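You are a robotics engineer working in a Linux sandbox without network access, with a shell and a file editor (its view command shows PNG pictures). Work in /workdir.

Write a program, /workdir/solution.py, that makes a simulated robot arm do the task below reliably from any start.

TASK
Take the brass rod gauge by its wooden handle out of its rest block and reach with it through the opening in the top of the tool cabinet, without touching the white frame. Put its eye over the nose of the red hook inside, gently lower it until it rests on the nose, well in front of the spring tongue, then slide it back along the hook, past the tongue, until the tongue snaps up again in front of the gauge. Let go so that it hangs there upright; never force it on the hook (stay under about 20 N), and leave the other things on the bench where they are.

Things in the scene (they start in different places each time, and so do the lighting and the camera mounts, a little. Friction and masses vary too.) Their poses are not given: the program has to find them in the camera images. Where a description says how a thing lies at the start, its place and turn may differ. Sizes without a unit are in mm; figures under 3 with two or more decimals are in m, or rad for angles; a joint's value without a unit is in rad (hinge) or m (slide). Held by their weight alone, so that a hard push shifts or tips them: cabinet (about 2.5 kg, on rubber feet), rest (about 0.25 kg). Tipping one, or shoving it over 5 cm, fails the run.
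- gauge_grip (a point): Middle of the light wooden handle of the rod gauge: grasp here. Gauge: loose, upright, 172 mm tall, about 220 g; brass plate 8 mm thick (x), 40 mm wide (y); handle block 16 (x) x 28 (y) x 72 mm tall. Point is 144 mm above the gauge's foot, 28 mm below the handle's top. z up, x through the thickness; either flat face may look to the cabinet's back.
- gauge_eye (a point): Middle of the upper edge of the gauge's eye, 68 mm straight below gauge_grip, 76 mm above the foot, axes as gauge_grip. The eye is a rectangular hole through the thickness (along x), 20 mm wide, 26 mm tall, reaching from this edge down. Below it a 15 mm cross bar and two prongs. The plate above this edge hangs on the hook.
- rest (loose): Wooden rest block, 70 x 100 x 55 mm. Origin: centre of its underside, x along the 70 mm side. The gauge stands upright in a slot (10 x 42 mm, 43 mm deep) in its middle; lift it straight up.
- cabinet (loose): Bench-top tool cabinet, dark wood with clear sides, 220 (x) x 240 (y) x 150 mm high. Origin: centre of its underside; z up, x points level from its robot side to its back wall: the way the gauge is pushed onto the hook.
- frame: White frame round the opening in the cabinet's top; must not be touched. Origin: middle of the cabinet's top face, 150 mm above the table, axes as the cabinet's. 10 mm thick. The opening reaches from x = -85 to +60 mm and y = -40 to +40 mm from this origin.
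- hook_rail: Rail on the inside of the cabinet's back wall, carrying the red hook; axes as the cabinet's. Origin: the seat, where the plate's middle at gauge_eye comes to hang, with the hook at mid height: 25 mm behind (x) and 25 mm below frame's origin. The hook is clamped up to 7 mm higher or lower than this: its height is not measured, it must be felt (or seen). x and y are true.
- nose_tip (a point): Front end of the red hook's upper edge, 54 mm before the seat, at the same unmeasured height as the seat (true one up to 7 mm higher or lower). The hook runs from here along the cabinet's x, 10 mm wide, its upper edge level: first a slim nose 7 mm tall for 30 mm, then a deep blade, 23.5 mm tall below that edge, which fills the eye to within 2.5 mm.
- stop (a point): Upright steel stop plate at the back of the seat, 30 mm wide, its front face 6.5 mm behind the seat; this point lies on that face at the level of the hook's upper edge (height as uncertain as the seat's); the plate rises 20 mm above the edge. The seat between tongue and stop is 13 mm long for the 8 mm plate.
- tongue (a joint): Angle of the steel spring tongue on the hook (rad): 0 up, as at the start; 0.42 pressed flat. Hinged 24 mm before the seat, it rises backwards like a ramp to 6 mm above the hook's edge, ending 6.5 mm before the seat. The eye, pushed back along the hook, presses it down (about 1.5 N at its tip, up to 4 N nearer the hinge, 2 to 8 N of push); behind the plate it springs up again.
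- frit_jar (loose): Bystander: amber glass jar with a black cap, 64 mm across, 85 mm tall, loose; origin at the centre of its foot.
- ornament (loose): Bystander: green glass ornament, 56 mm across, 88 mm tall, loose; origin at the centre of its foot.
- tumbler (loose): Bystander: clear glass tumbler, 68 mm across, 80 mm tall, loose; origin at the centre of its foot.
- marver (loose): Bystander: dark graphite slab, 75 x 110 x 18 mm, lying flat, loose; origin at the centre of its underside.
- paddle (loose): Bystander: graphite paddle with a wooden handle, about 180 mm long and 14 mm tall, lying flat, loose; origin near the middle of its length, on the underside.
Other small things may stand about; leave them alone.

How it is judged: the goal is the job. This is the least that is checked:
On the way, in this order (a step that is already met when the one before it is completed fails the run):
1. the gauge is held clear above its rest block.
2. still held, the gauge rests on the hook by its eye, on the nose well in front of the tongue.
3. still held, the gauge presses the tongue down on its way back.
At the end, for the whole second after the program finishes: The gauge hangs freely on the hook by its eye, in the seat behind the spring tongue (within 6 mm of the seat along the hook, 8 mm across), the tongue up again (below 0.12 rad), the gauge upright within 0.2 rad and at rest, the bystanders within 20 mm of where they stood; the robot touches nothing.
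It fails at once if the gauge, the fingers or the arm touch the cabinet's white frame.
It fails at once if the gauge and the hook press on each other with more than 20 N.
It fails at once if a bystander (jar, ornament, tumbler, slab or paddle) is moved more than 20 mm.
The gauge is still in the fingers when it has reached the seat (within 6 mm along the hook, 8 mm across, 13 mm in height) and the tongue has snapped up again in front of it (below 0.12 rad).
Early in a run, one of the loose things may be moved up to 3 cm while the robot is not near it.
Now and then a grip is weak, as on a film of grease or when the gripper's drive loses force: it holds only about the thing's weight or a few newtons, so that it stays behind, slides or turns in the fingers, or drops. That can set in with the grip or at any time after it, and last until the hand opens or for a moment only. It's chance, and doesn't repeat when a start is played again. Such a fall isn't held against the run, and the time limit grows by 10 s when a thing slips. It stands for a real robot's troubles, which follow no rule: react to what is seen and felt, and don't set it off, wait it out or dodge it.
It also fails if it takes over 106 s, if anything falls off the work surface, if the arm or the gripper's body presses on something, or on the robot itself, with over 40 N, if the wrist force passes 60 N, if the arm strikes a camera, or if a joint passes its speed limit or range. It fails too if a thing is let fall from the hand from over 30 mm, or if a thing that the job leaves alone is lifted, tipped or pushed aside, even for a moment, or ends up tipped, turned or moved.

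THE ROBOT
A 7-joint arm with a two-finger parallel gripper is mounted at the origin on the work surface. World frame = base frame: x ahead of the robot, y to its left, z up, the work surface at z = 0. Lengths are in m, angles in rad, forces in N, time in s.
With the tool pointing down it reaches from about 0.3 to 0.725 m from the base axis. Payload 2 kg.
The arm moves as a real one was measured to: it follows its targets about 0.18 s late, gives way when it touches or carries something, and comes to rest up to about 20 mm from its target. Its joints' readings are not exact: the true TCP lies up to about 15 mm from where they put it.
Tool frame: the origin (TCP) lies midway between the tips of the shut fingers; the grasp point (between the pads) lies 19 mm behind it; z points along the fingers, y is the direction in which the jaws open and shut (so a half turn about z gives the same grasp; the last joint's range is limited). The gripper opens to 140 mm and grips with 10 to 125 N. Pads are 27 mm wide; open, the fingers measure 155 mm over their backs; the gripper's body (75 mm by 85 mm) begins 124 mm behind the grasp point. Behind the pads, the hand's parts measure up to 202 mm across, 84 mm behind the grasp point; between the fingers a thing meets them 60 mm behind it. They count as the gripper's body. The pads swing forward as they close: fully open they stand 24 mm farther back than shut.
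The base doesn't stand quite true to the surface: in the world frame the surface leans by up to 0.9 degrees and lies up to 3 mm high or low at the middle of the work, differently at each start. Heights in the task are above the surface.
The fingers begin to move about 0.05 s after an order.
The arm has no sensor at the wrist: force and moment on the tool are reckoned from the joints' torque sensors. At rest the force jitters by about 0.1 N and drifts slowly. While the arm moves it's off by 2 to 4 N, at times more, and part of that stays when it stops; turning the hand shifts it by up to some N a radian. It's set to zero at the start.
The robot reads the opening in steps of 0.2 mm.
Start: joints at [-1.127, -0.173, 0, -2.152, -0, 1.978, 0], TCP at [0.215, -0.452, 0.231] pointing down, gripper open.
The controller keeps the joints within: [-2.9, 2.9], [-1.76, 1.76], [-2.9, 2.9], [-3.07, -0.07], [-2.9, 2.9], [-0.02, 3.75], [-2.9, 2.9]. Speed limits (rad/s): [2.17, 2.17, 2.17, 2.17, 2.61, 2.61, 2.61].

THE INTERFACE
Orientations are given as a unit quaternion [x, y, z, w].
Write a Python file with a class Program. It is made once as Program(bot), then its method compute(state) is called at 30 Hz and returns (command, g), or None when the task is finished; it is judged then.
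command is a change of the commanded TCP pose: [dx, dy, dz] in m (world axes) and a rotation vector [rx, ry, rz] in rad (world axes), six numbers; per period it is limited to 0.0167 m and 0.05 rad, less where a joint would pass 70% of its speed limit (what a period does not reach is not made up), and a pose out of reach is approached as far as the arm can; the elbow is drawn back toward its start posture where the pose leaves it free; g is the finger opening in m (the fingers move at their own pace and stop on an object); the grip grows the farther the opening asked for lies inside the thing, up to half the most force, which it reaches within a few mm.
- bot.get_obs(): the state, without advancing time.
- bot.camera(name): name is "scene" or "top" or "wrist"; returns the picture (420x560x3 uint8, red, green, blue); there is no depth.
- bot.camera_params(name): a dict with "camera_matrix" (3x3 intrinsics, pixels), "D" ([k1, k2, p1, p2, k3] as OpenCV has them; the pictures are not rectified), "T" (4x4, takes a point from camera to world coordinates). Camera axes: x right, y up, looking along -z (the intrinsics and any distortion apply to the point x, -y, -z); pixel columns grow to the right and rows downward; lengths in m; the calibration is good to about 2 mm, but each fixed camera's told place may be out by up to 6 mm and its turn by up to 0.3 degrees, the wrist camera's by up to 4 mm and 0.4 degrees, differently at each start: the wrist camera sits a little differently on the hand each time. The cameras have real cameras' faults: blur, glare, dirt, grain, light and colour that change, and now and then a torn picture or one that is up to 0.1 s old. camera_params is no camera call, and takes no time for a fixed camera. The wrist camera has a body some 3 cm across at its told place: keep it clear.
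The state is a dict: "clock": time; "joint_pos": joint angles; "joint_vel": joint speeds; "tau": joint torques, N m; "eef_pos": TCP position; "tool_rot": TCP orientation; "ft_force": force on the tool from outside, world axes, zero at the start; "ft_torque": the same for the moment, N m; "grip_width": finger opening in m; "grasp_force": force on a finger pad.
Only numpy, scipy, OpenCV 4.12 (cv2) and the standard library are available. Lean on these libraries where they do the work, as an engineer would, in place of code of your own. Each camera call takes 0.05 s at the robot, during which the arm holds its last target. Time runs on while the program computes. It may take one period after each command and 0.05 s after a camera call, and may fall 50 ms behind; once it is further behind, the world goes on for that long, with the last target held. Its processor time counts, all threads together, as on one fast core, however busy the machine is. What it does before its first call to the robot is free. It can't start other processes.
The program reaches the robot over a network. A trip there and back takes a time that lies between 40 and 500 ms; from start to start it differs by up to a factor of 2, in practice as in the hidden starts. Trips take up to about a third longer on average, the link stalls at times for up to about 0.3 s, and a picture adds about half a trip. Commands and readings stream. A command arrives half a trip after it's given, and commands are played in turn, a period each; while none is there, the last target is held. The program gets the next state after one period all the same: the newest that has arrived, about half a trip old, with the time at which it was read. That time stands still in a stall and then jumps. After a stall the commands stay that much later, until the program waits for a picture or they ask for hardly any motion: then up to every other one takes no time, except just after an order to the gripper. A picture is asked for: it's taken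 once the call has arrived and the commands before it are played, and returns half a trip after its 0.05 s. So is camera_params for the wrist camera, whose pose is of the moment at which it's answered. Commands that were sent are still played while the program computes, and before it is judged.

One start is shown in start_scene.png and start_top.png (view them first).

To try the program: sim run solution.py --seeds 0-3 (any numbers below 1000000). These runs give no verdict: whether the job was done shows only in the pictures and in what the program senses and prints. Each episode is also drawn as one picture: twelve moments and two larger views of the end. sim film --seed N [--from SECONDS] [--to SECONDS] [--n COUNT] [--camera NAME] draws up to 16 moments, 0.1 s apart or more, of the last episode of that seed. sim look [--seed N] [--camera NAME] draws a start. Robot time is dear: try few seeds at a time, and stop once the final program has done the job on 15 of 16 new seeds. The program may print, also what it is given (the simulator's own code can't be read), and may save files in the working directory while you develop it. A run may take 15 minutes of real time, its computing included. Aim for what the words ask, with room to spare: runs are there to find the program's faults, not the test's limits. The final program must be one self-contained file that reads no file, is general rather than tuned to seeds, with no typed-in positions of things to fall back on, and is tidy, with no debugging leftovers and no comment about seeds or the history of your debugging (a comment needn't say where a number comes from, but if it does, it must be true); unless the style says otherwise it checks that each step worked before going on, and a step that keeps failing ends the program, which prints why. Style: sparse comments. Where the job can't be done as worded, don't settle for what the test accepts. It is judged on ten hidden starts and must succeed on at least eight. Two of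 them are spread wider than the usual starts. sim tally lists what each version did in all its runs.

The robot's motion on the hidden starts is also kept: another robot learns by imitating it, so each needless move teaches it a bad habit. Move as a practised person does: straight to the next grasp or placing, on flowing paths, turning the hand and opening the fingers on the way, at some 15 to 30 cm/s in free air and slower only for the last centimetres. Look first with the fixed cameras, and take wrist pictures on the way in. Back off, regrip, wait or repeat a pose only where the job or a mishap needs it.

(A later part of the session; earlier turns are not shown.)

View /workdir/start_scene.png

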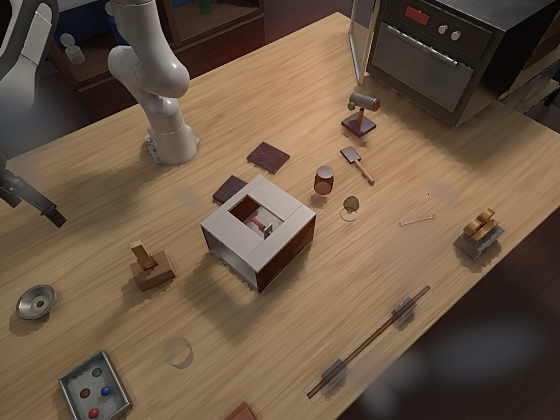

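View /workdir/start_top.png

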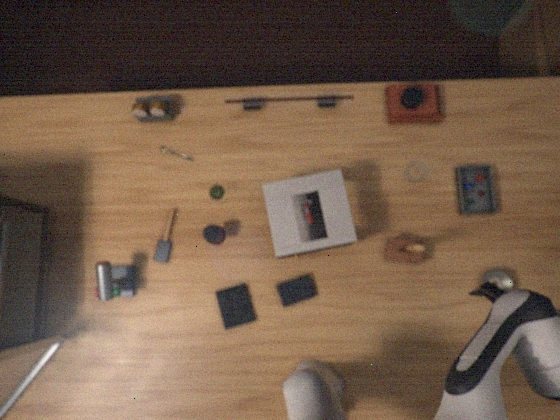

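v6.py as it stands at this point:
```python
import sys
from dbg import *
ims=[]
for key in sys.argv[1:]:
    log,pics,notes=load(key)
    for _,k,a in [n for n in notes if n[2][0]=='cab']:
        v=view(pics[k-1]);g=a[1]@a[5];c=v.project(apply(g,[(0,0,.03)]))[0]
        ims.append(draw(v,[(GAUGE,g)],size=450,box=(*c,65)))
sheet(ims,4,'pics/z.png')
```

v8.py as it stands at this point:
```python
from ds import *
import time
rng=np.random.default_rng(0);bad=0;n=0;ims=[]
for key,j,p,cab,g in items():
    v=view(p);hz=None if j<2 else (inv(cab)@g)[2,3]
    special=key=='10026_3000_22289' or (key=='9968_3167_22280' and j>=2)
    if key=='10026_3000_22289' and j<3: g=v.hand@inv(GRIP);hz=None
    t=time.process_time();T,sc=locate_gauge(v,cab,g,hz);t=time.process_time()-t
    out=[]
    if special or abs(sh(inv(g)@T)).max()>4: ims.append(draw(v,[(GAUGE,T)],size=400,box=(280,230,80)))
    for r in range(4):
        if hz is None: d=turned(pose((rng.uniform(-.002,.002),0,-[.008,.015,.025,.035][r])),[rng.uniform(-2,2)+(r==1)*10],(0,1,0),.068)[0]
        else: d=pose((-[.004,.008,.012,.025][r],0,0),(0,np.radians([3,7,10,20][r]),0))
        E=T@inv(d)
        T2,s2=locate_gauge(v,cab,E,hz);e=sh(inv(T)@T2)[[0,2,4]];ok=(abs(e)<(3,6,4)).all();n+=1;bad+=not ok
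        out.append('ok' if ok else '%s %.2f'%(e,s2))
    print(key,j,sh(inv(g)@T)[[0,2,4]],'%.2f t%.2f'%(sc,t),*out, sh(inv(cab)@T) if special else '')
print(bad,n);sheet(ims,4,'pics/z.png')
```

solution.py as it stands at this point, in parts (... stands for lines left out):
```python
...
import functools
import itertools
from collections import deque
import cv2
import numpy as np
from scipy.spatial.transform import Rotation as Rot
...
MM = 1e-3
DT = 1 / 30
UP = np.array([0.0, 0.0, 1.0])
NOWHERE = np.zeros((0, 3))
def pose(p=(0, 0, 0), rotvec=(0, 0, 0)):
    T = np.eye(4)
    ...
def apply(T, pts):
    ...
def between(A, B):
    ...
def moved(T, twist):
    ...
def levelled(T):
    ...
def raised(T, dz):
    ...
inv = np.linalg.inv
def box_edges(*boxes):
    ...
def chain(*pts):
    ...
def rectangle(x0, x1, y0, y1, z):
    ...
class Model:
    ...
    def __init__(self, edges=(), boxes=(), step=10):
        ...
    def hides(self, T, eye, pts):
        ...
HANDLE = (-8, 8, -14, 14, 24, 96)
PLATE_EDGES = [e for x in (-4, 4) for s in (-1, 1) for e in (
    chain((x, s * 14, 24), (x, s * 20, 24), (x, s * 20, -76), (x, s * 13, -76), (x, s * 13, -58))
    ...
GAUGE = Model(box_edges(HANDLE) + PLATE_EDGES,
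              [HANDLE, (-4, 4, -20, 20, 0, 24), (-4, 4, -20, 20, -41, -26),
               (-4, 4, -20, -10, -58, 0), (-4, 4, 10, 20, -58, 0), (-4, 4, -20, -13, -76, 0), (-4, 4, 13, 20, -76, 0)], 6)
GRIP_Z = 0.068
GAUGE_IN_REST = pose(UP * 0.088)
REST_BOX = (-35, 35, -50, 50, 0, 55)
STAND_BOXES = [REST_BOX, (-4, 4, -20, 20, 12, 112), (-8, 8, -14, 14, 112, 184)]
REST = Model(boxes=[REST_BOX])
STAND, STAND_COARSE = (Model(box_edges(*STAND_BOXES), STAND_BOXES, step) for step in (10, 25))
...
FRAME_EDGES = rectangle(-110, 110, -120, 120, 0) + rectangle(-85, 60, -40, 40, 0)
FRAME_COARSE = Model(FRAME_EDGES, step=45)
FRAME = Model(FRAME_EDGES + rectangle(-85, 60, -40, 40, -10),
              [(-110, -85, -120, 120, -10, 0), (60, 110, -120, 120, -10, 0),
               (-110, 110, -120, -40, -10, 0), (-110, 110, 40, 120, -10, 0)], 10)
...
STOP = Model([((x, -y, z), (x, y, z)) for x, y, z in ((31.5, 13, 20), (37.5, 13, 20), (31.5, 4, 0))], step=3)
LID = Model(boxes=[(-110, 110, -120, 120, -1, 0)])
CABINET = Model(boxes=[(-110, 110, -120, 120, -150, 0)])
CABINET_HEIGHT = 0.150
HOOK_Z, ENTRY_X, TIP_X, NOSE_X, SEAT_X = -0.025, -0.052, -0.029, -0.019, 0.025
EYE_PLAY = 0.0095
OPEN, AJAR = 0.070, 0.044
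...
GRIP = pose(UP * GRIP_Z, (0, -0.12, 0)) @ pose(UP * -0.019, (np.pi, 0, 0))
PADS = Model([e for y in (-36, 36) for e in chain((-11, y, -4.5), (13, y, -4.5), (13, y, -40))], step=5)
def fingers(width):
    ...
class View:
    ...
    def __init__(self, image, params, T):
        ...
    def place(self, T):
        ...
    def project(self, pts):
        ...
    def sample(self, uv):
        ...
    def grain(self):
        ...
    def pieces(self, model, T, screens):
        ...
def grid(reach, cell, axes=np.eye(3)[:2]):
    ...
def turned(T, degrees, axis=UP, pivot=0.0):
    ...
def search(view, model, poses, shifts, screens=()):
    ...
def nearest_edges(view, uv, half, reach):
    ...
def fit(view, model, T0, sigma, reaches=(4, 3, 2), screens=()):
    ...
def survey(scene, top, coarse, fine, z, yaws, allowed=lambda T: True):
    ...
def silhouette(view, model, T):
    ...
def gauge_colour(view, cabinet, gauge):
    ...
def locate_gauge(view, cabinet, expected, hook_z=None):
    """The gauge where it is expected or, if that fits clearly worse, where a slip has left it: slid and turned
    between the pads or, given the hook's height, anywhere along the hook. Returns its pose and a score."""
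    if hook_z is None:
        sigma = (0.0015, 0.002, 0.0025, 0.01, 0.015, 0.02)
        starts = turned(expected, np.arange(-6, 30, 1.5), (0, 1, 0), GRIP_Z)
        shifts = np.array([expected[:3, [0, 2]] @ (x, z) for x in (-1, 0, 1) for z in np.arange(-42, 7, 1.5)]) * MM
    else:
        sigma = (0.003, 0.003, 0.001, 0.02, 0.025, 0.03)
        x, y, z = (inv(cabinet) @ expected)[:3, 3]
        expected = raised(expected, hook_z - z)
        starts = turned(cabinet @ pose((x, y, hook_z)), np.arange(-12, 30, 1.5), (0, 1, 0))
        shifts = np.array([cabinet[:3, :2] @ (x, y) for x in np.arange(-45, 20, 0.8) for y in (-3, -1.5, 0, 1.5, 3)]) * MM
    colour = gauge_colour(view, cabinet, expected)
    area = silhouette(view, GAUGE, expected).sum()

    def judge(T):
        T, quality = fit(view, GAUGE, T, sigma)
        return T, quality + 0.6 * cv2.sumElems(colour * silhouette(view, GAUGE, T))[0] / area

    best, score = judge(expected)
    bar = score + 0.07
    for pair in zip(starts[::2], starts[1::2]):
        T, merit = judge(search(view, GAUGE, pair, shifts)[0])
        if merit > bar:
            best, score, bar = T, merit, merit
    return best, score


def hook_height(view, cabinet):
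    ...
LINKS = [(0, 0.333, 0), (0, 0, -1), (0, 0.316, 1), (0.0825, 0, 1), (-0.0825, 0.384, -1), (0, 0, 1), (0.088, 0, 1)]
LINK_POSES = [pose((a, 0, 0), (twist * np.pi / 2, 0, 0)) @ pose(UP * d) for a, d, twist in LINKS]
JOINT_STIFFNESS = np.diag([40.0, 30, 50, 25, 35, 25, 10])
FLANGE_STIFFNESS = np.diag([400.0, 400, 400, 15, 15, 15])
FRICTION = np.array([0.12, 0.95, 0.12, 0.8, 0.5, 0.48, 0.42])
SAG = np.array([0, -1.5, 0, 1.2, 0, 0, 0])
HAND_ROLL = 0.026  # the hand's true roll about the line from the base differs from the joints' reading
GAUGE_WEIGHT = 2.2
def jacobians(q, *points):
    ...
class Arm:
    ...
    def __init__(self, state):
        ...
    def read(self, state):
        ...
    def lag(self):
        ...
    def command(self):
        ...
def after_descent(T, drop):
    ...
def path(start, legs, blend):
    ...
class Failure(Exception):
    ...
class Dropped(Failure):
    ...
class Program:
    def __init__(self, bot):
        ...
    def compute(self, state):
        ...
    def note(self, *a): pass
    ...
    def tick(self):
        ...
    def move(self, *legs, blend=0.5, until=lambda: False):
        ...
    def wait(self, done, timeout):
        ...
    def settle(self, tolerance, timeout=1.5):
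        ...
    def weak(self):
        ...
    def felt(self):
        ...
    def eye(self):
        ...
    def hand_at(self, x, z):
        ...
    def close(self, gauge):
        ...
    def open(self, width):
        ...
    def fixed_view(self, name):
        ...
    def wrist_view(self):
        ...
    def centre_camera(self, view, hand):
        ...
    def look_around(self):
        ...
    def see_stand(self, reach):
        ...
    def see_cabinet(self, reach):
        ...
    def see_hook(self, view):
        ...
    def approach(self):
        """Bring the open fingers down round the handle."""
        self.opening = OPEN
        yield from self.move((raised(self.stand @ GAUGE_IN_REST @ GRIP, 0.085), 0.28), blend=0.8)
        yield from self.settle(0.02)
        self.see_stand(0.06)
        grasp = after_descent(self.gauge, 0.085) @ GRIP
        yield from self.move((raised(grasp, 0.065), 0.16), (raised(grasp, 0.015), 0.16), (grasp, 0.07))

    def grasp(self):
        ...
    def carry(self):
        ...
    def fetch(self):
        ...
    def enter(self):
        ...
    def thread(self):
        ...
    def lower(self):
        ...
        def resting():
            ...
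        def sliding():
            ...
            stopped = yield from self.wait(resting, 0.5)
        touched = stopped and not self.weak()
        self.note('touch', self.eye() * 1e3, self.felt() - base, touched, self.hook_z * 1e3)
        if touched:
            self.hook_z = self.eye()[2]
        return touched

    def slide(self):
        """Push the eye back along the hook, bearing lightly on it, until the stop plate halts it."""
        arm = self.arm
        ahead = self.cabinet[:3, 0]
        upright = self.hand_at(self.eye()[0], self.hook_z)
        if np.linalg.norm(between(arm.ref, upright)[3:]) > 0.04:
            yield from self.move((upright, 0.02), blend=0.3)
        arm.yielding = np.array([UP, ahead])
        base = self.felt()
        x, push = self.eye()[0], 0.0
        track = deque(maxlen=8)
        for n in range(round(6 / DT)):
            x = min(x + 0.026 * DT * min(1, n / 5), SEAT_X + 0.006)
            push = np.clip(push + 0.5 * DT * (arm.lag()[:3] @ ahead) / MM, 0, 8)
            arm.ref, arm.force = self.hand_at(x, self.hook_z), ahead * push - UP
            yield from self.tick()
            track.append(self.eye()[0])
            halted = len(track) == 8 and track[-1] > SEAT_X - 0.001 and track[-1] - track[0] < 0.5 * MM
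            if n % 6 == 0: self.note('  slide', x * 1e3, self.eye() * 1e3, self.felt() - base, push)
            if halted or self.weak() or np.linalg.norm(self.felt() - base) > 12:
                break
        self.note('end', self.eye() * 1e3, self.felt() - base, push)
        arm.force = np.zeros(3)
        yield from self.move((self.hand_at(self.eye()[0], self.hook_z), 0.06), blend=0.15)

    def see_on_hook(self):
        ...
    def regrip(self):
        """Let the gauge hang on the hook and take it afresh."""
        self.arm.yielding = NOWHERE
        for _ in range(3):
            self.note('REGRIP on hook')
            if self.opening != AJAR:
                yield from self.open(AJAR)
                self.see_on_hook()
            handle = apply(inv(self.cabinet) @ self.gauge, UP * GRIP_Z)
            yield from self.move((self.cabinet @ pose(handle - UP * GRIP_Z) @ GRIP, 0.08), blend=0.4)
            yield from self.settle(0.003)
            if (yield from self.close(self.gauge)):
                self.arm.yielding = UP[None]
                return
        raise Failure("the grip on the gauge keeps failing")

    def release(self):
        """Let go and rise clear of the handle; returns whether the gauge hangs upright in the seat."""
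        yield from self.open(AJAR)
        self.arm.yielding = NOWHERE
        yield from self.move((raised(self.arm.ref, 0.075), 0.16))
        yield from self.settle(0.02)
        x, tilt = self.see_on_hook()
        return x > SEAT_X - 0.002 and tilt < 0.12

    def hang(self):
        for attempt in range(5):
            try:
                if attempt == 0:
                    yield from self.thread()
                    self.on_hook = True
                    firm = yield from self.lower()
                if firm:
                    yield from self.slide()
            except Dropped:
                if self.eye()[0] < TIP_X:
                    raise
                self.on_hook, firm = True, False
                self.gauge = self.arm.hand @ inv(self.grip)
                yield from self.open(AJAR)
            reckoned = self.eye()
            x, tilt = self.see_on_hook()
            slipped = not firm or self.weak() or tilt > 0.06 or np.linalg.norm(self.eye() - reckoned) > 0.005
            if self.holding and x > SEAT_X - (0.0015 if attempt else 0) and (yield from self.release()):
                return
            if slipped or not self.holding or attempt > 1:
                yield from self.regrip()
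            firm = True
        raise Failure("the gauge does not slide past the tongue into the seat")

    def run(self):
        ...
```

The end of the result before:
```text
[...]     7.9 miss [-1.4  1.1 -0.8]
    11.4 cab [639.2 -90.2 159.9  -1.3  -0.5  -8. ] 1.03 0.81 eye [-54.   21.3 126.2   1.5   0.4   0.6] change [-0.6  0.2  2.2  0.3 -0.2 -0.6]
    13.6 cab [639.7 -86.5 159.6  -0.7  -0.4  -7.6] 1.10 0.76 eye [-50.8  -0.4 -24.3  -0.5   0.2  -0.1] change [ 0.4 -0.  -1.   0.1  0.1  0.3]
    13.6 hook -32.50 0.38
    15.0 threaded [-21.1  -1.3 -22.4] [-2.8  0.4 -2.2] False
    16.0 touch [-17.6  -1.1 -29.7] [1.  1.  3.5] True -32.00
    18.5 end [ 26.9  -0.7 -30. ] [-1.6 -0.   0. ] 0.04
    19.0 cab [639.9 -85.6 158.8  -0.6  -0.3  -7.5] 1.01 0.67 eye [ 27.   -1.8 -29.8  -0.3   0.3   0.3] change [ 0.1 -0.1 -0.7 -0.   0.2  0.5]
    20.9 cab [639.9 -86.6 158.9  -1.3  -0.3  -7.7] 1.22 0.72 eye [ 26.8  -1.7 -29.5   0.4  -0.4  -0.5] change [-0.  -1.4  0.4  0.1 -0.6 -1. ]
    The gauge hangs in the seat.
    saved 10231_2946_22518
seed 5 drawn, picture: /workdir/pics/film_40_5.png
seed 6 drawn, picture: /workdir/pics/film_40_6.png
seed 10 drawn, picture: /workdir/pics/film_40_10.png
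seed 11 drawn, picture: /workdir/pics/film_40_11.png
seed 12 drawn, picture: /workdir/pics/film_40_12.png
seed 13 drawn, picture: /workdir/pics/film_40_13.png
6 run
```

```bash
cd /workdir; cat > inj_tail.py <<'E'

MODES = MODEMAP
_Q = Program
class Program(_Q):
    fault = 0; n = 0
    def release(s):
        if s.mode == 'pull':
            for i in range(60):
                s.arm.ref = s.hand_at(SEAT_X - 0.02 * min(1, i / 30), s.hook_z); yield
                if i % 10 == 9: s.note('PULL ref', (SEAT_X - 0.02 * min(1, i / 30)) * 1e3, s.eye() * 1e3, s.felt())
            yield from s.move((s.hand_at(SEAT_X, s.hook_z), 0.03)); yield from s.settle(0.002)
        return (yield from super().release())
    def see_hook(s, v):
        super().see_hook(v)
        if s.mode == 'high': s.hook_z += 0.013
    def compute(s, st):
        s.mode = m = MODES.get(int(s.pics[0]['p']['T'][0, 3] * 1e4)) if s.pics else None
        if s.fault == 1 and m.endswith('g'):
            st = dict(st)
            if st['grip_width'] > 0.02: st['grasp_force'] = 62.
        r = super().compute(st)
        if r is None: return r
        if s.fault == 0 and s.holding and m:
            e = s.eye()
            if (m[:5] == 'slide' and s.on_hook and e[0] > -0.012) or (m[:6] == 'thread' and abs(e[1]) < .01 and e[2] < 0 and e[0] > -0.035) or m[:4] == 'grip' or (m[:5] == 'carry' and e[2] > 0.1):
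                s.fault = 1; print('INJECT', m, st['clock'])
        if s.fault == 1:
            s.n += 1
            if r[1] > 0.03 or (m[:5] == 'carry' and s.n > 4): s.fault = 2
            else: return r[0], {'gr': 0.0285, 'ca': 0.0285}.get(m[:2], 0.02785)
        return r
E
cat > inj.sh <<'E'
cd /workdir; cat solution.py dev_tail.py inj_tail.py | sed "s/MODEMAP/$2/" > inj.py; sim run inj.py --seeds $1 | grep -v -E "  slide|survey|pads"
E
bash inj.sh 0,1,2,3,4,7,8 "{9905:'pull',10051:'slide',10068:'slideg',9937:'threadg',10152:'gripg',9775:'carryg',10286:'high'}"
```

```text
seed 0: ran (26.42 s, 1.0 s of it while the program computed)
  peaks (forces smoothed over 0.04 s; joint_speed as a share of its limit): {'wrist_N': 6.28, 'joint_speed': 0.29}
  printed:
    4.3 stand [ 466.2 -303.6    8.6   -1.2   -0.7    0.8] 0.60 [ 0.   0.1 88.   0.1 -0.1 -0.1] 0.55
    6.2 stand [ 467.1 -301.4    8.7   -1.2   -0.9    1. ] 0.64 [ 0.3  0.1 88.   0.1 -0.2 -0.1] 0.62
    6.2 miss [-2.  -0.6  0.6]
    10.1 cab [665.4 -90.5 165.5  -1.1  -1.7 -14.7] 1.01 0.67 eye [-53.7  11.4 115.6   0.5   1.8   0.7] change [ 2.1 -0.3 -4.1 -0.7  0.3 -0.2]
    10.4 WEAK True 23.606058061122894 0.027507
    10.5 WEAK False 64.75282073020935 0.026123
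    12.4 cab [664.7 -85.4 164.1  -1.6  -1.6 -14.6] 1.04 0.60 eye [-50.6  -1.8 -17.5   0.6   0.4  -0.2] change [ 0.7  0.  -5.9  0.1  0.3 -0.1]
    12.4 hook -20.50 0.65
    14.5 threaded [-21.9   0.1 -11.2] [1.4 1.1 1.4] False
    16.2 touch [-16.8  -0.5 -26.9] [-0.6  1.5  3.3] True -20.75
    18.9 end [ 29.4  -1.3 -27.8] [-0.5 -1.  -1.5] 0.53
    19.4 cab [666.9 -85.6 162.1  -0.9  -1.  -14.6] 1.07 0.60 eye [ 27.9  -2.  -27.1  -0.9  -0.5   0.6] change [ 0.3  0.  -1.6  0.   0.2  0.6]
    19.9 PULL ref 19.00 [ 27.9  -1.9 -27.1] [-7.8 -2.9 -1.3]
    20.2 PULL ref 12.33 [ 24.8  -0.8 -27.1] [-5.6 -2.3 -1.5]
    20.6 PULL ref 5.67 [ 23.9  -0.6 -27. ] [-0.8 -3.6 -3.7]
    20.9 PULL ref 5.00 [ 23.4  -0.5 -26.9] [ 0.  -3.  -3.6]
    21.2 PULL ref 5.00 [ 23.2  -0.5 -26.8] [ 0.2 -2.6 -4.4]
    21.6 PULL ref 5.00 [ 23.   -0.6 -26.9] [ 0.3 -1.8 -4.8]
    24.9 cab [666.6 -87.6 163.1  -1.5  -1.2 -14.7] 1.08 0.56 eye [ 24.7  -0.5 -26.8   0.5   0.1   0. ] change [-2.9 -0.8  1.3  0.8  0.4 -0.7]
    The gauge hangs in the seat.
    saved 9905_3001_22565
seed 1: ran (27.41 s, 1.15 s of it while the program computed)
  peaks (forces smoothed over 0.04 s; joint_speed as a share of its limit): {'wrist_N': 3.11, 'joint_speed': 0.34}
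  printed:
    5.6 stand [524.8 353.1   6.5  -0.4  -1.7   0.6] 0.55 [-0.3 -0.  88.  -0.   0.2 -0. ] 0.56
    7.3 stand [524.4 356.3   8.   -0.3  -2.1   1.2] 0.53 [-0.3 -0.2 87.9 -0.2  0.1  0.2] 0.58
    7.3 miss [-1.   1.   3.3]
    11.4 cab [720.3 -57.1 158.6  -1.4  -0.5  12. ] 1.08 0.83 eye [-61.6  16.  122.    1.2   1.9   0.6] change [ 0.4  0.7 -2.9 -0.1  1.4 -0.2]
    13.7 cab [719.1 -54.3 158.5  -1.2  -0.6  12.2] 1.13 0.69 eye [-49.3   3.5 -21.6   0.5   0.8  -0.1] change [ 0.5 -0.  -2.   0.1  0.5  0.3]
    13.7 hook -29.00 0.66
    15.7 threaded [-21.    0.2 -19. ] [-0.  -0.9  0.7] False
    17.0 touch [-18.5  -0.4 -32.9] [-0.1 -0.1  3.1] True -28.75
    INJECT slide 17.9583
    18.2 end [ -4.7  -0.2 -33.3] [ 0.  -1.   0.3] 0.00
    18.2 WEAK True 13.692130744457245 0.02768
    18.9 cab [718.9 -54.2 157.7  -1.2  -0.4  12.1] 1.14 0.76 eye [  0.2  -2.4 -31.3  -1.1   0.9   0.1] change [-1.6 -1.2  1.2 -0.8  1.1  0. ]
    18.9 REGRIP on hook
    18.6 WEAK False 5.215947926044464 0.027853
    19.6 cab [719.9 -53.3 157.8  -1.1  -0.3  12.2] 0.81 0.75 eye [ -5.1  -2.6 -32.7   0.3   0.9  -2.3] change [-4.2  0.6 -1.4  1.5  0.2 -2.3]
    23.4 end [ 28.9  -0.3 -32.9] [-1.5  3.3  1.3] 0.20
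    23.9 cab [719.7 -53.1 157.4  -1.1  -0.2  12.2] 1.14 0.71 eye [ 28.8  -1.6 -33.   -1.2   0.4   1.6] change [-0.2 -1.2 -0.5 -1.3  0.6  1.7]
    25.9 cab [719.7 -54.4 157.6  -1.7  -0.4  12. ] 1.11 0.73 eye [ 28.1  -1.7 -32.4   1.3   0.5   1. ] change [-0.9 -1.8  0.8  1.9 -0.1 -0.8]
    The gauge hangs in the seat.
    saved 10051_3122_22566
seed 2: ran (26.41 s, 1.23 s of it while the program computed)
  peaks (forces smoothed over 0.04 s; joint_speed as a share of its limit): {'wrist_N': 6.29, 'joint_speed': 0.39}
  printed:
    5.6 stand [474.9 415.8  11.    1.2  -1.2 -10.1] 0.68 [-0.2  0.2 88.   0.1  0.  -0. ] 0.54
    7.3 stand [473.1 417.1  10.7   1.3  -1.5  -9.9] 0.70 [ 0.1 -0.  88.  -0.   0.1  0.1] 0.62
    7.3 miss [-0.3 -0.8  1.8]
    11.2 cab [602.2 -13.2 158.2  -0.5  -1.3 -13. ] 0.87 0.82 eye [-65.  -12.3 130.9   0.2   1.    1. ] change [ 0.1  0.3 -0.5  0.1 -0.  -0.3]
    13.3 cab [599.9  -9.7 157.7   0.2  -1.3 -12.6] 0.89 0.76 eye [-48.8  -1.2 -14.4  -1.4   0.2   0.3] change [ 0.5  0.  -1.  -0.4  0.2  0.3]
    13.3 hook -25.00 0.37
    14.6 threaded [-20.9   1.4 -14.8] [ 0.6  1.5 -0.2] False
    15.8 touch [-18.7   1.  -24.9] [-1.5 -0.7  3.2] True -24.50
    INJECT slideg 16.6333
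    18.5 end [ 25.7  -0.8 -29. ] [-0.4  0.8  0.3] 0.41
    19.2 cab [598.7  -8.  156.6   0.3  -1.6 -12.4] 1.11 0.67 eye [ -0.5  -0.8 -23.7   0.   18.7  -1. ] change [-26.7   0.3   3.9   0.2  18.2  -0.7]
    19.2 REGRIP on hook
    19.8 cab [600.1  -9.  157.2   0.2  -1.3 -12.5] 0.77 0.66 eye [ 10.5   1.5 -23.8   1.8  26.6   1.7] change [11.7  1.7  4.3  0.9  8.2  2.4]
    21.8 WEAK True 30.306088163342793 0.024393
    22.0 WEAK False 61.47393404971808 0.021625000000000002
    24.2 cab [599.5  -4.5 158.9   1.2  -1.1 -11.9] 0.49 0.67 eye [-13.9  -7.  -24.4  -0.6 -10.2   0.1] change [-31.4  -4.   -2.4   0.1 -12.2   0.5]
    24.6 cab [599.1  -4.8 158.7   1.2  -1.1 -11.9] 0.50 0.67 eye [-23.2  -5.6 -26.1   0.1  -3.5   0.5] change [-40.9  -3.1  -4.5   0.7  -5.5   0.9]
    24.9 cab [599.   -4.8 158.6   1.2  -1.1 -11.9] 0.48 0.68 eye [-16.7  -6.3 -24.6  -0.5  -8.5   0.4] change [-34.5  -3.8  -2.8   0.2 -10.5   0.8]
    Stopped: the wrist camera does not find the gauge and the cabinet's frame.
    saved 10068_2959_22569
seed 3: ran (27.33 s, 1.34 s of it while the program computed)
  peaks (forces smoothed over 0.04 s; joint_speed as a share of its limit): {'wrist_N': 3.73, 'joint_speed': 0.24}
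  printed:
    4.1 stand [ 392.1 -249.2    2.2   -1.2   -0.9    8.6] 0.61 [-0.2  0.1 88.   0.2  0.2  0.3] 0.63
    5.8 stand [ 392.9 -246.8    2.2   -1.1   -0.8    8.9] 0.65 [-0.2  0.1 88.   0.1  0.1  0.2] 0.66
    5.8 miss [0.9 0.8 0.2]
    9.8 cab [673.1  33.1 162.1  -1.5  -1.9   1.3] 1.05 0.78 eye [-71.6   3.1 116.8   2.2   1.2   1.6] change [ 0.5 -0.5 -0.9  0.2 -0.5 -0. ]
    12.0 cab [675.1  37.7 161.2  -1.   -1.9   1.7] 1.13 0.71 eye [-52.5  -0.1 -23.9  -0.2   0.7  -0.1] change [ 0.9  0.3 -1.9  0.   0.4  0.2]
    12.0 hook -32.50 0.61
    INJECT threadg 13.0917
    13.4 threaded [-21.9  -0.4 -22.8] [-0.1 -0.7 -0. ] False
    14.7 touch [-17.5  -1.4 -33.4] [-3.   1.3  3.1] True -32.25
    17.4 end [ 27.   -0.2 -37.6] [3.2 0.3 0.4] 0.19
    17.9 cab [674.9  38.6 160.   -0.7  -1.9   1.6] 1.41 0.67 eye [ -0.5  -1.2 -32.   -0.8  18.8   0.6] change [-27.6   0.1   4.2  -0.3  18.5   0.6]
    17.9 REGRIP on hook
    18.6 cab [675.4  38.5 160.4  -0.7  -2.    1.6] 0.76 0.67 eye [  1.5   0.2 -33.1   0.2 -13.2  -0.8] change [  2.7   1.3   0.1   1.6 -32.1  -2.1]
    21.2 REGRIP on hook
    21.9 cab [674.5  38.3 160.4  -0.7  -1.9   1.6] 0.91 0.68 eye [-13.5  -1.2 -33.8  -0.5  20.8  -0.7] change [-15.6  -1.7   3.   -0.8  34.1  -0.1]
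    24.3 REGRIP on hook
    25.1 cab [674.5  38.6 160.1  -0.7  -2.    1.6] 0.66 0.71 eye [-19.9  -1.3 -33.4   0.4 -12.3  -1.7] change [ -5.9   0.1  -2.1   1.5 -33.2  -1.5]
    25.4 cab [674.6  38.6 160.1  -0.7  -2.    1.6] 0.65 0.71 eye [-54.4  -1.  -34.1   0.1   9.3  -0.5] change [-37.8   0.2 -15.1   0.6 -11.7   0.1]
    25.8 cab [674.6  38.6 160.1  -0.7  -2.    1.6] 0.66 0.71 eye [-19.9  -1.3 -33.5   0.2 -12.2  -1.2] change [ -5.9   0.1  -2.2   1.1 -33.1  -0.9]
    Stopped: the wrist camera does not find the gauge and the cabinet's frame.
    saved 9937_3052_22565
seed 4: ran (12.21 s, 0.78 s of it while the program computed)
  peaks (forces smoothed over 0.04 s; joint_speed as a share of its limit): {'wrist_N': 1.95, 'joint_speed': 0.34}
  printed:
    4.7 stand [ 452.2 -210.9    7.    -1.5    0.    14.5] 0.56 [-0.6  0.1 88.   0.   0.3  0. ] 0.68
    6.3 stand [ 452.8 -208.8    7.3   -1.3   -0.1   14.5] 0.54 [-0.4 -0.1 87.9 -0.1  0.2 -0.2] 0.56
    6.3 miss [-2.3 -0.9  0.3]
    INJECT gripg 6.7417
    10.0 cab [603.6 102.1 158.8  -0.7  -1.5 -12.7] 0.03 0.75 eye [-60.2   0.7 122.   -0.1  -4.8   0.4] change [ 7.4  0.1 -5.9 -0.8 -5.8 -0.3]
    10.4 cab [604.8 102.7 158.7  -0.7  -1.5 -12.7] 0.03 0.76 eye [-63.5  -0.2 124.1   0.1  -3.6   0.5] change [ 5.5  0.3 -3.9 -0.6 -4.8 -0.2]
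    10.7 cab [604.8 102.8 158.8  -0.8  -1.5 -12.7] 0.02 0.77 eye [-63.6  -0.7 124.3   0.2  -3.7   0.4] change [ 5.5  0.1 -3.5 -0.7 -4.9 -0.3]
    Stopped: the wrist camera does not find the gauge and the cabinet's frame.
    saved 10152_2732_22576
seed 7: ran (10.88 s, 0.54 s of it while the program computed)
  peaks (forces smoothed over 0.04 s; joint_speed as a share of its limit): {'wrist_N': 3.41, 'joint_speed': 0.31}
  printed:
    5.1 stand [387.8 242.2   7.8  -0.1  -1.2   9.4] 0.53 [ 0.2  0.  88.  -0.  -0.   0.5] 0.67
    6.8 stand [386.3 246.9  10.7   0.3  -1.6  11.2] 0.55 [-0.  -0.  88.  -0.   0.1  0.4] 0.60
    6.8 miss [-1.1  2.   1.9]
    INJECT carryg 8.9667
    9.2 WEAK True 0.08435083029326051 0.028199000000000002
    Stopped: the gauge slipped out of the fingers and fell where it cannot be taken up again.
    9.4 WEAK False 0.0 0.014532
    saved 9775_3207_22575
seed 8: ran (34.43 s, 1.08 s of it while the program computed)
  peaks (forces smoothed over 0.04 s; joint_speed as a share of its limit): {'wrist_N': 5.32, 'joint_speed': 0.28}
  printed:
    4.2 stand [ 572.5 -421.2    9.5   -0.9   -0.5  -16.6] 0.54 [-0.3 -0.  87.9 -0.1  0.1 -0. ] 0.53
    5.9 stand [ 574.9 -420.8   10.2   -1.    -0.8  -16.4] 0.56 [-0.2 -0.  88.  -0.   0.1  0.1] 0.50
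    5.9 miss [-0.1  1.1  2.6]
    10.2 cab [643.7 104.1 159.5   0.1  -1.4   7.2] 1.04 0.81 eye [-74.1  -3.6 128.1   1.    1.1   1. ] change [ 0.7  0.5 -1.5  0.8  0.2 -0.1]
    12.6 cab [641.7 107.9 159.8   0.   -1.3   7.6] 1.06 0.67 eye [-50.    0.6 -12.4   0.3   0.4  -0.1] change [ 0.2 -0.2 -0.1 -0.   0.3  0.1]
    12.6 hook -22.00 0.61
    15.6 threaded [-30.6   0.5  -1.3] [-3.6 -1.4  0.2] False
    18.4 cab [641.3 107.8 159.9   0.1  -1.4   7.6] 1.06 0.69 eye [-49.   -0.6  -0.5  -0.1  -0.3   0.4] change [ 0.   0.2 -0.8  0.1 -0.1  0.3]
    21.2 threaded [-30.2  -0.7   4. ] [-4.4 -2.1  0.3] False
    23.9 cab [641.1 107.6 160.    0.2  -1.4   7.6] 1.05 0.69 eye [-49.5  -0.5   6.4  -0.3  -0.3   0.4] change [ 0.  -0.   0.  -0.  -0.1  0.4]
    26.3 threaded [-19.7  -0.2  -5.5] [-1.1 -0.8 -1.3] False
    27.8 touch [-17.7   0.  -21.7] [-0.3  0.2  3.8] True -8.50
    30.5 end [ 28.6   0.3 -22.6] [-0.7 -0.1  0.6] 0.09
    31.0 cab [642.3 109.1 158.3  -0.1  -1.    7.4] 1.08 0.67 eye [ 27.7  -0.9 -21.4   0.2  -0.3  -0.5] change [ 0.4 -0.1 -0.6 -0.  -0.  -0.6]
    32.9 cab [642.8 107.5 158.5   0.2  -1.2   7.2] 1.18 0.72 eye [ 27.4  -0.8 -21.2  -0.8   0.3  -1.2] change [ 0.  -1.5  0.5 -0.7  0.4 -0.9]
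    The gauge hangs in the seat.
    saved 10286_2912_22592
seed 0 drawn, picture: /workdir/pics/film_47_0.png
seed 1 drawn, picture: /workdir/pics/film_47_1.png
seed 2 drawn, picture: /workdir/pics/film_47_2.png
seed 3 drawn, picture: /workdir/pics/film_47_3.png
seed 4 drawn, picture: /workdir/pics/film_47_4.png
seed 7 drawn, picture: /workdir/pics/film_47_7.png
seed 8 drawn, picture: /workdir/pics/film_47_8.png
7 run
```

```bash
cd /workdir; sed -i 's/for _,k,a in \[n for n in notes if n\[2\]\[0\]==.cab.\]:/for _,k,a in [n for n in notes if n[2][0]=="cab"][2:6]:/; s/box=(\*c,65)/box=(280,235,100)/' v6.py; python v6.py 10068 9937; sim film --seed 3 --from 15.5 --to 22 --n 16 --camera wrist
```

View /workdir/pics/z.png

```text
picture: /workdir/pics/part_2_3.png
```

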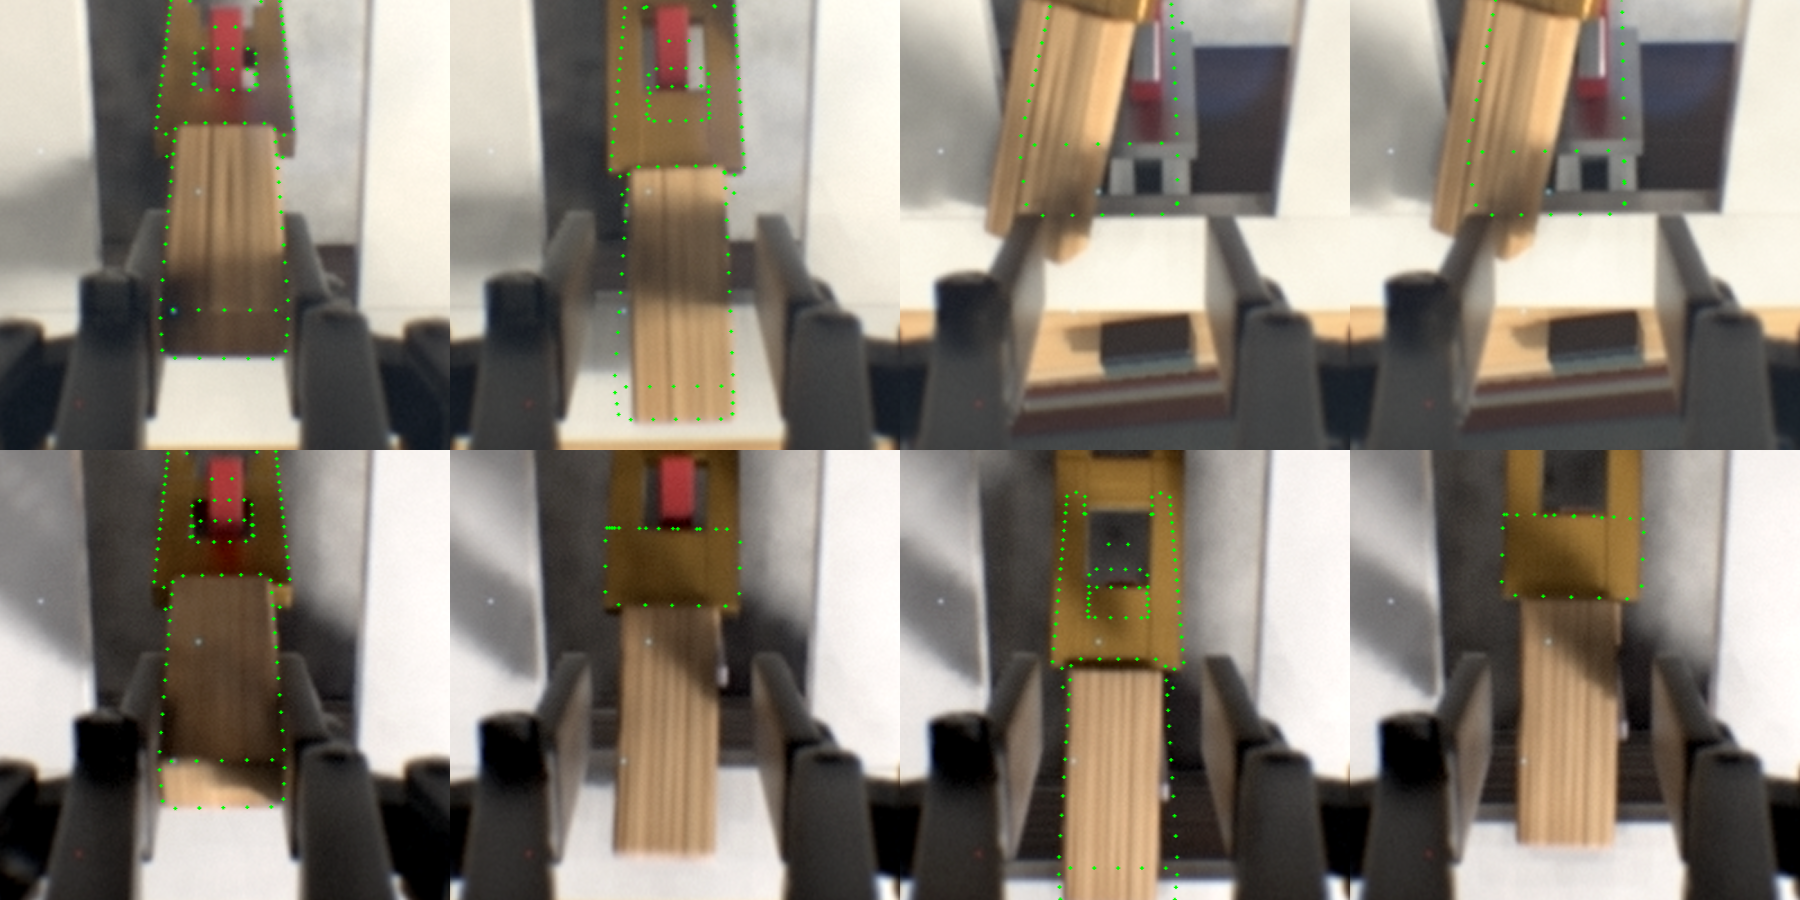

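```bash
cd /workdir; python - <<'E'
s=open('solution.py').read()
def rep(a,b):
    global s
    assert a in s,a
    s=s.replace(a,b)
rep("sigma = (0.0015, 0.002, 0.0025, 0.01, 0.015, 0.02)","sigma = (0.002, 0.002, 0.0008, 0.01, 0.015, 0.02)")
rep("np.arange(-12, 30, 1.5)","np.arange(-9, 42, 1.5)")
rep("np.arange(-45, 20, 0.8)","np.arange(-52, 16, 0.8)")
rep('''        upright = self.hand_at(self.eye()[0], self.hook_z)
        if np.linalg.norm(between(arm.ref, upright)[3:]) > 0.04:
            yield from self.move((upright, 0.02), blend=0.3)
''','''        yield from self.straighten()
''')
rep('''    def slide(self):''','''    def straighten(self):
        """Turn the gauge upright about its eye; returns whether there was any need."""
        tilted = inv(self.cabinet) @ self.arm.hand @ inv(self.grip)
        if tilted[2, 2] > np.cos(0.06):
            return False
        x = np.clip(tilted[0, 3], NOSE_X, SEAT_X)
        halfway = self.cabinet @ pose((x, 0, self.hook_z), Rot.from_matrix(tilted[:3, :3]).as_rotvec() / 2) @ self.grip
        yield from self.move((halfway, 0.03), (self.hand_at(x, self.hook_z), 0.03), blend=0.3)
        yield from self.settle(0.004, 1.0)
        return True

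    def slide(self):''')
rep('''        self.arm.yielding = NOWHERE
        for _ in range(3):
            self.note('REGRIP on hook')
''','''        for _ in range(3):  # let go while tilted, it would topple
            if not (self.holding and (yield from self.straighten())):
                break
            self.see_on_hook()
        self.arm.yielding = NOWHERE
        for _ in range(3):
            self.note('REGRIP on hook')
''')
rep('''        yield from self.move((raised(self.stand @ GAUGE_IN_REST @ GRIP, 0.085), 0.28), blend=0.8)
''','''        above = raised(self.stand @ GAUGE_IN_REST @ GRIP, 0.085)
        midway = moved(self.arm.ref, between(self.arm.ref, above) / 2)
        midway[:2, 3] *= max(1.0, 0.35 / np.hypot(*midway[:2, 3]))  # keep off the arm's base
        yield from self.move((midway, 0.28), (above, 0.28), blend=0.8)
''')
rep("if self.holding and x > SEAT_X - (0.0015 if attempt else 0) and (yield from self.release()):","if self.holding and x > SEAT_X - (0.0015 if attempt else 0) and tilt < 0.1 and (yield from self.release()):")
open('solution.py','w').write(s)
t=open('inj_tail.py').read()
t=t.replace("if r[1] > 0.03 or (m[:5] == 'carry' and s.n > 4)","if r[1] > 0.03 or (m[:5] == 'carry' and s.n > 3) or (m[:4] == 'grip' and st['eef_pos'][2] > .195) or (m[:6] == 'slidem' and s.n > 40)").replace("'ca': 0.0285","'ca': 0.028")
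open('inj_tail.py','w').write(t)
E
OMP_NUM_THREADS=1 python v8.py | tail -1;bash inj.sh 1,2,3,4,7 "{10051:'slidemg',10068:'slideg',9937:'threadg',10152:'gripg',9775:'carryg'}"
```

```text
54 432
seed 1: ran (31.01 s, 1.62 s of it while the program computed)
  peaks (forces smoothed over 0.04 s; joint_speed as a share of its limit): {'wrist_N': 3.33, 'joint_speed': 0.49}
  printed:
    5.7 stand [524.9 352.8   7.1  -0.5  -1.8   1. ] 0.56 [-0.4  0.  88.   0.   0.3 -0.1] 0.57
    7.4 stand [524.6 356.2   7.2  -0.3  -2.    1.1] 0.53 [-0.1 -0.1 87.9 -0.1  0.1  0.1] 0.60
    7.4 miss [-0.3  1.1  1.9]
    11.6 cab [720.4 -57.  158.7  -1.4  -0.5  12. ] 1.08 0.83 eye [-62.6  16.  124.6   1.2   1.8   0.7] change [-0.8  0.7 -0.8 -0.2  1.3 -0.3]
    13.8 cab [719.1 -54.2 158.5  -1.2  -0.7  12.2] 1.12 0.70 eye [-49.4   3.2 -20.6   0.4   0.6  -0.2] change [ 0.1 -0.  -1.   0.   0.3  0.2]
    13.8 hook -28.50 0.70
    15.9 threaded [-21.4  -0.1 -19.3] [-2.2  0.5 -0.4] False
    17.1 touch [-18.   -0.8 -30.6] [ 0.8 -0.9  4.8] True -28.50
    INJECT slidemg 18.0417
    19.4 end [ 22.7   0.2 -33.5] [ 0.7 -1.5 -2.3] 0.06
    19.4 WEAK True 5.150356963276863 0.027853
    19.6 WEAK False 60.84527134895325 0.026815000000000002
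    20.0 cab [719.4 -53.4 157.5  -1.1  -0.4  12.1] 1.40 0.72 eye [  0.3  -1.8 -30.1  -0.6  17.5   0.3] change [-24.8  -1.1   2.6  -0.5  17.7   0.1]
    20.8 WEAK True 39.86077308654785 0.027161
    20.8 WEAK False 63.98244380950928 0.026642
    21.8 cab [718.5 -52.1 158.8  -0.7  -0.6  12.3] 1.33 0.69 eye [-15.8  -2.9 -29.8  -0.9  14.5  -0.5] change [-16.5   0.2  -0.1   0.   11.5  -0.3]
    23.3 cab [719.  -50.9 159.5  -0.5  -0.4  12.5] 1.21 0.71 eye [-15.7  -1.5 -29.6  -0.6   2.8   0.2] change [-0.2 -0.   0.4 -0.1  0.3  0.4]
    23.3 REGRIP on hook
    24.0 cab [719.2 -50.9 159.4  -0.4  -0.4  12.5] 1.11 0.74 eye [-16.6  -1.2 -30.1  -0.2   2.1  -1.2] change [-0.6  0.2 -0.6  0.6 -0.7 -1.4]
    27.9 REGRIP on hook
    28.6 cab [719.7 -53.9 157.4  -1.1  -0.1  12.1] 0.53 0.77 eye [-43.   -1.5 -30.8   1.6  20.9   2.6] change [-26.5  -4.   -3.5   1.   19.1   3.3]
    29.1 cab [719.8 -54.1 157.5  -1.1  -0.1  12.1] 0.51 0.77 eye [-42.3  -1.  -30.5   0.3   5.8  -0.4] change [-25.7  -3.7  -3.1  -0.3   3.9   0.4]
    29.5 cab [719.7 -54.1 157.5  -1.1  -0.1  12.2] 0.52 0.76 eye [-38.6  -0.6 -30.6   0.5  13.   -0.2] change [-22.1  -3.2  -3.1  -0.   11.1   0.5]
    Stopped: the wrist camera does not find the gauge and the cabinet's frame.
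    saved 10051_3122_22721
seed 2: ran (32.06 s, 1.78 s of it while the program computed)
  peaks (forces smoothed over 0.04 s; joint_speed as a share of its limit): {'wrist_N': 3.09, 'joint_speed': 0.45}
  printed:
    5.7 stand [475.1 415.7  10.7   1.2  -1.6 -10.2] 0.67 [ 0.1  0.2 88.   0.2  0.  -0. ] 0.55
    7.3 stand [473.1 417.1  10.6   1.3  -1.6  -9.9] 0.69 [ 0.2  0.  87.9  0.  -0.  -0. ] 0.60
    7.3 miss [-0.1 -0.6  1.9]
    11.3 cab [602.  -13.2 158.1  -0.5  -1.3 -13. ] 0.83 0.80 eye [-64.5 -12.9 131.3   0.2   1.1   1. ] change [-0.   0.3  0.1  0.3  0.  -0.4]
    13.4 cab [599.9  -9.6 157.8   0.1  -1.3 -12.6] 0.87 0.76 eye [-49.6   0.  -13.8  -0.8   0.1  -0.5] change [-0.  -0.1 -0.  -0.1  0.1 -0.5]
    13.4 hook -24.50 0.38
    14.8 threaded [-21.6   1.  -14.5] [ 0.4  1.7 -2.5] False
    15.7 touch [-19.3   0.9 -23.7] [-1.4 -0.7  8.7] True -24.50
    INJECT slideg 16.55
    18.5 end [ 25.7  -0.2 -28. ] [ 0.2  1.8 -3.1] 0.40
    19.0 cab [599.6  -9.  156.6   0.2  -1.3 -12.5] 1.10 0.66 eye [ -0.8  -0.6 -22.9  -0.4  19.2   0.1] change [-26.9   0.1   3.6  -0.2  18.7   0.5]
    20.5 cab [599.3  -6.8 158.5   0.9  -1.2 -12.2] 1.05 0.73 eye [-15.5   0.2 -21.8  -0.6  10.8  -1.1] change [-13.8  -0.    2.4  -0.1   7.8  -0.8]
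    21.9 cab [599.1  -5.4 159.1   1.2  -1.3 -12. ] 0.95 0.75 eye [-15.4  -2.1 -22.5  -0.2   2.4  -0.8] change [ 0.1  0.  -0.2  0.   0.  -0.5]
    21.9 REGRIP on hook
    22.5 cab [599.2  -5.1 159.1   1.2  -1.2 -12. ] 1.16 0.74 eye [-14.8  -2.4 -23.1   2.   -2.7  -0.5] change [ 0.6  0.1 -0.4  2.2 -5.   0.3]
    27.5 end [ 26.7   2.1 -24. ] [-4.4  0.7  3.2] 0.32
    28.0 cab [599.5  -9.3 156.3   0.1  -1.3 -12.6] 0.89 0.64 eye [ 26.4   4.3 -23.4  -0.9   2.1   0. ] change [ 1.2 -2.6 -2.2 -2.2  2.2 -0.7]
    29.8 cab [600.3 -10.4 156.3  -0.6  -1.3 -12.6] 0.55 0.69 eye [ 24.4   2.3 -23.5   0.1 -10.7  -0.2] change [ -1.   -3.1  -0.2   0.4 -12.8  -0.3]
    30.2 cab [600.4 -10.4 156.4  -0.5  -1.3 -12.7] 0.39 0.69 eye [ 38.6   3.7 -23.4  -1.2  17.4  -0.8] change [13.2 -1.8  0.5 -0.8 15.2 -0.8]
    30.6 cab [600.4 -10.3 156.4  -0.6  -1.3 -12.6] 0.41 0.69 eye [ 39.6   5.7 -23.7   1.2  16.7   0.6] change [14.3  0.4  0.3  1.5 14.6  0.5]
    Stopped: the wrist camera does not find the gauge and the cabinet's frame.
    saved 10068_2959_22717
seed 3: ran (28.07 s, 1.33 s of it while the program computed)
  peaks (forces smoothed over 0.04 s; joint_speed as a share of its limit): {'wrist_N': 3.99, 'joint_speed': 0.48}
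  printed:
    4.1 stand [ 392.1 -249.2    2.2   -1.2   -0.9    8.6] 0.61 [-0.2  0.1 88.   0.2  0.2  0.3] 0.63
    5.8 stand [ 392.9 -246.8    2.2   -1.1   -0.8    8.9] 0.65 [-0.2  0.1 88.   0.1  0.1  0.2] 0.66
    5.8 miss [0.9 0.8 0.2]
    8.8 WEAK True 33.83539080619812 0.027161
    8.9 WEAK False 67.7630066871643 0.026123
    9.7 cab [673.   33.  162.2  -1.5  -1.8   1.2] 1.03 0.78 eye [-73.    3.  117.9   1.2   1.4   0.8] change [-0.9 -0.6  0.2 -0.7 -0.3 -0.9]
    12.0 cab [675.   37.6 161.   -0.9  -1.9   1.7] 1.10 0.72 eye [-51.6  -0.1 -27.9  -0.5  -0.    0.2] change [ 1.8  0.1 -6.2 -0.1 -0.4  0.5]
    12.0 hook -32.00 0.65
    INJECT threadg 13.1333
    13.5 threaded [-21.8  -1.8 -22.7] [-0.5 -0.3  0.2] False
    14.7 touch [-17.1  -1.1 -31.7] [-2.1  0.4  3.2] True -32.00
    17.3 end [ 26.6   0.5 -36.3] [ 2.7  0.7 -0.1] 0.17
    17.9 cab [675.   38.1 159.8  -0.7  -1.9   1.6] 1.40 0.69 eye [ -0.8  -0.2 -31.3   0.5  18.8   1.2] change [-27.5   0.1   3.5   0.9  18.5   1.3]
    19.9 cab [674.2  40.5 160.7  -0.2  -2.    1.9] 1.27 0.75 eye [-15.2  -0.7 -30.7  -0.3  13.3  -0.3] change [-15.4   0.    1.9  -0.1  10.3  -0.3]
    21.3 cab [672.9  42.2 161.2   0.2  -1.8   2. ] 1.09 0.69 eye [-10.5  -2.3 -30.9  -0.4  -0.   -0.1] change [ 3.4  0.1  0.7 -0.  -2.1  0.1]
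    21.3 REGRIP on hook
    22.0 cab [673.5  42.7 161.1   0.2  -2.2   2.1] 0.82 0.73 eye [-10.9  -2.  -32.    0.9   1.2  -2.9] change [ 0.5  0.8 -1.3  1.2  0.8 -2.8]
    25.8 REGRIP on hook
    26.5 cab [674.5  38.2 160.3  -0.7  -1.9   1.6] 0.85 0.67 eye [-30.1  -0.6 -32.3   1.6  33.4   0.9] change [-18.5  -4.3  -1.1  -0.5  32.6   2.3]
    Stopped: the gauge is not on the hook.
    saved 9937_3052_22713
seed 4: ran (26.59 s, 1.1 s of it while the program computed)
  peaks (forces smoothed over 0.04 s; joint_speed as a share of its limit): {'wrist_N': 3.01, 'joint_speed': 0.34}
  printed:
    4.6 stand [ 452.2 -210.8    6.8   -1.4    0.1   14.5] 0.56 [-0.6  0.  88.  -0.   0.3  0. ] 0.68
    6.3 stand [ 452.9 -208.8    7.2   -1.3   -0.1   14.5] 0.53 [-0.4 -0.1 87.9 -0.1  0.2 -0.2] 0.56
    6.3 miss [-2.4 -0.9  0.3]
    INJECT gripg 6.7167
    7.8 WEAK True 0.0 0.028545
    8.0 DROPPED at rest
    8.0 WEAK False 0.0 0.014532
    10.2 stand [ 456.4 -209.9    7.    -1.2   -1.5   14.5] 0.58 [-0.2 -0.5 88.  -0.3  0.1  0.1] 0.60
    11.8 stand [ 452.7 -208.8    8.8   -1.1    0.4   14.6] 0.50 [-0.9 -0.3 87.9 -0.3  0.6 -0. ] 0.57
    11.8 miss [1.5 1.9 2.8]
    15.6 cab [603.1 102.5 159.   -0.7  -1.4 -12.8] 0.92 0.75 eye [-65.2   2.  123.6   0.7  -0.2   0.2] change [ 0.8  0.3 -0.4 -0.1 -1.2 -0.7]
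    17.7 cab [603.  107.3 159.1  -0.5  -1.8 -12.4] 1.06 0.61 eye [-52.6  -0.7 -14.7  -0.2   0.8  -0.2] change [-0.1  0.3 -0.1  0.1  0.2  0.2]
    17.7 hook -23.00 0.26
    19.1 threaded [-21.   -0.2 -15.1] [-2.1 -2.3 -1.5] False
    20.1 touch [-18.    0.5 -23. ] [-0.5  1.1  3.4] True -24.50
    22.7 end [ 28.2  -0.8 -24.4] [-0.9 -0.2  0.6] 0.01
    23.2 cab [604.5 106.8 156.6  -0.5  -1.1 -12.5] 1.00 0.64 eye [ 27.   -0.7 -22.9  -0.3  -0.3   0.2] change [ 0.2  0.  -1.4  0.   0.4  0.3]
    25.1 cab [604.7 105.3 156.7  -0.3  -1.5 -12.6] 1.16 0.63 eye [ 27.1  -1.3 -22.8  -0.4   0.7   0.3] change [ 0.8 -2.1  0.3 -0.   0.6 -0. ]
    The gauge hangs in the seat.
    saved 10152_2732_22711
seed 7: ran (22.26 s, 0.98 s of it while the program computed)
  peaks (forces smoothed over 0.04 s; joint_speed as a share of its limit): {'wrist_N': 4.1, 'joint_speed': 0.29}
  printed:
    5.1 stand [386.8 242.    8.7  -0.3  -0.9  13.5] 0.51 [ 0.5  0.1 88.   0.1 -0.3 -0.3] 0.67
    6.8 stand [386.3 246.9  10.4   0.4  -1.7  11.1] 0.56 [-0.1  0.  88.   0.   0.1  0.2] 0.66
    6.8 miss [-0.9  1.1  0.8]
    INJECT carryg 8.9667
    9.2 WEAK True 11.201870441436768 0.027853
    9.3 WEAK False 62.166863679885864 0.026123
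    10.4 cab [629.6 107.6 163.8   0.5  -1.6  -8.7] 0.95 0.80 eye [-33.9  13.8 108.2  -0.7   3.2   2.3] change [ -0.3  -0.8 -10.3  -0.3   1.5   1.3]
    13.0 cab [627.8 110.9 163.6   0.7  -1.7  -8.4] 1.12 0.69 eye [-51.5   1.  -20.3  -0.5   0.1   0.7] change [-0.1  0.2 -0.1 -0.3 -0.3  1. ]
    13.0 hook -28.00 0.78
    14.4 threaded [-21.   -2.1 -18.5] [-1.  -3.5 -2.2] False
    15.6 touch [-17.9  -0.6 -30.8] [0.3 0.7 3.8] True -28.75
    18.3 end [ 28.3  -0.4 -31.6] [-1.8  0.5  1.5] 0.11
    18.8 cab [628.1 110.9 161.8   0.6  -1.6  -8.3] 1.00 0.73 eye [ 28.1  -0.4 -30.9  -0.1  -0.2   0. ] change [ 0.  -0.  -1.2  0.  -0.   0.2]
    20.7 cab [628.5 109.3 162.1   0.5  -1.6  -8.5] 1.10 0.73 eye [ 28.3  -0.5 -30.4   0.    0.4  -0.4] change [ 0.8 -1.7  0.8  0.   0.6 -0.6]
    The gauge hangs in the seat.
    saved 9775_3207_22730
seed 1 drawn, picture: /workdir/pics/film_52_1.png
seed 2 drawn, picture: /workdir/pics/film_52_2.png
seed 3 drawn, picture: /workdir/pics/film_52_3.png
seed 4 drawn, picture: /workdir/pics/film_52_4.png
seed 7 drawn, picture: /workdir/pics/film_52_7.png
5 run
```

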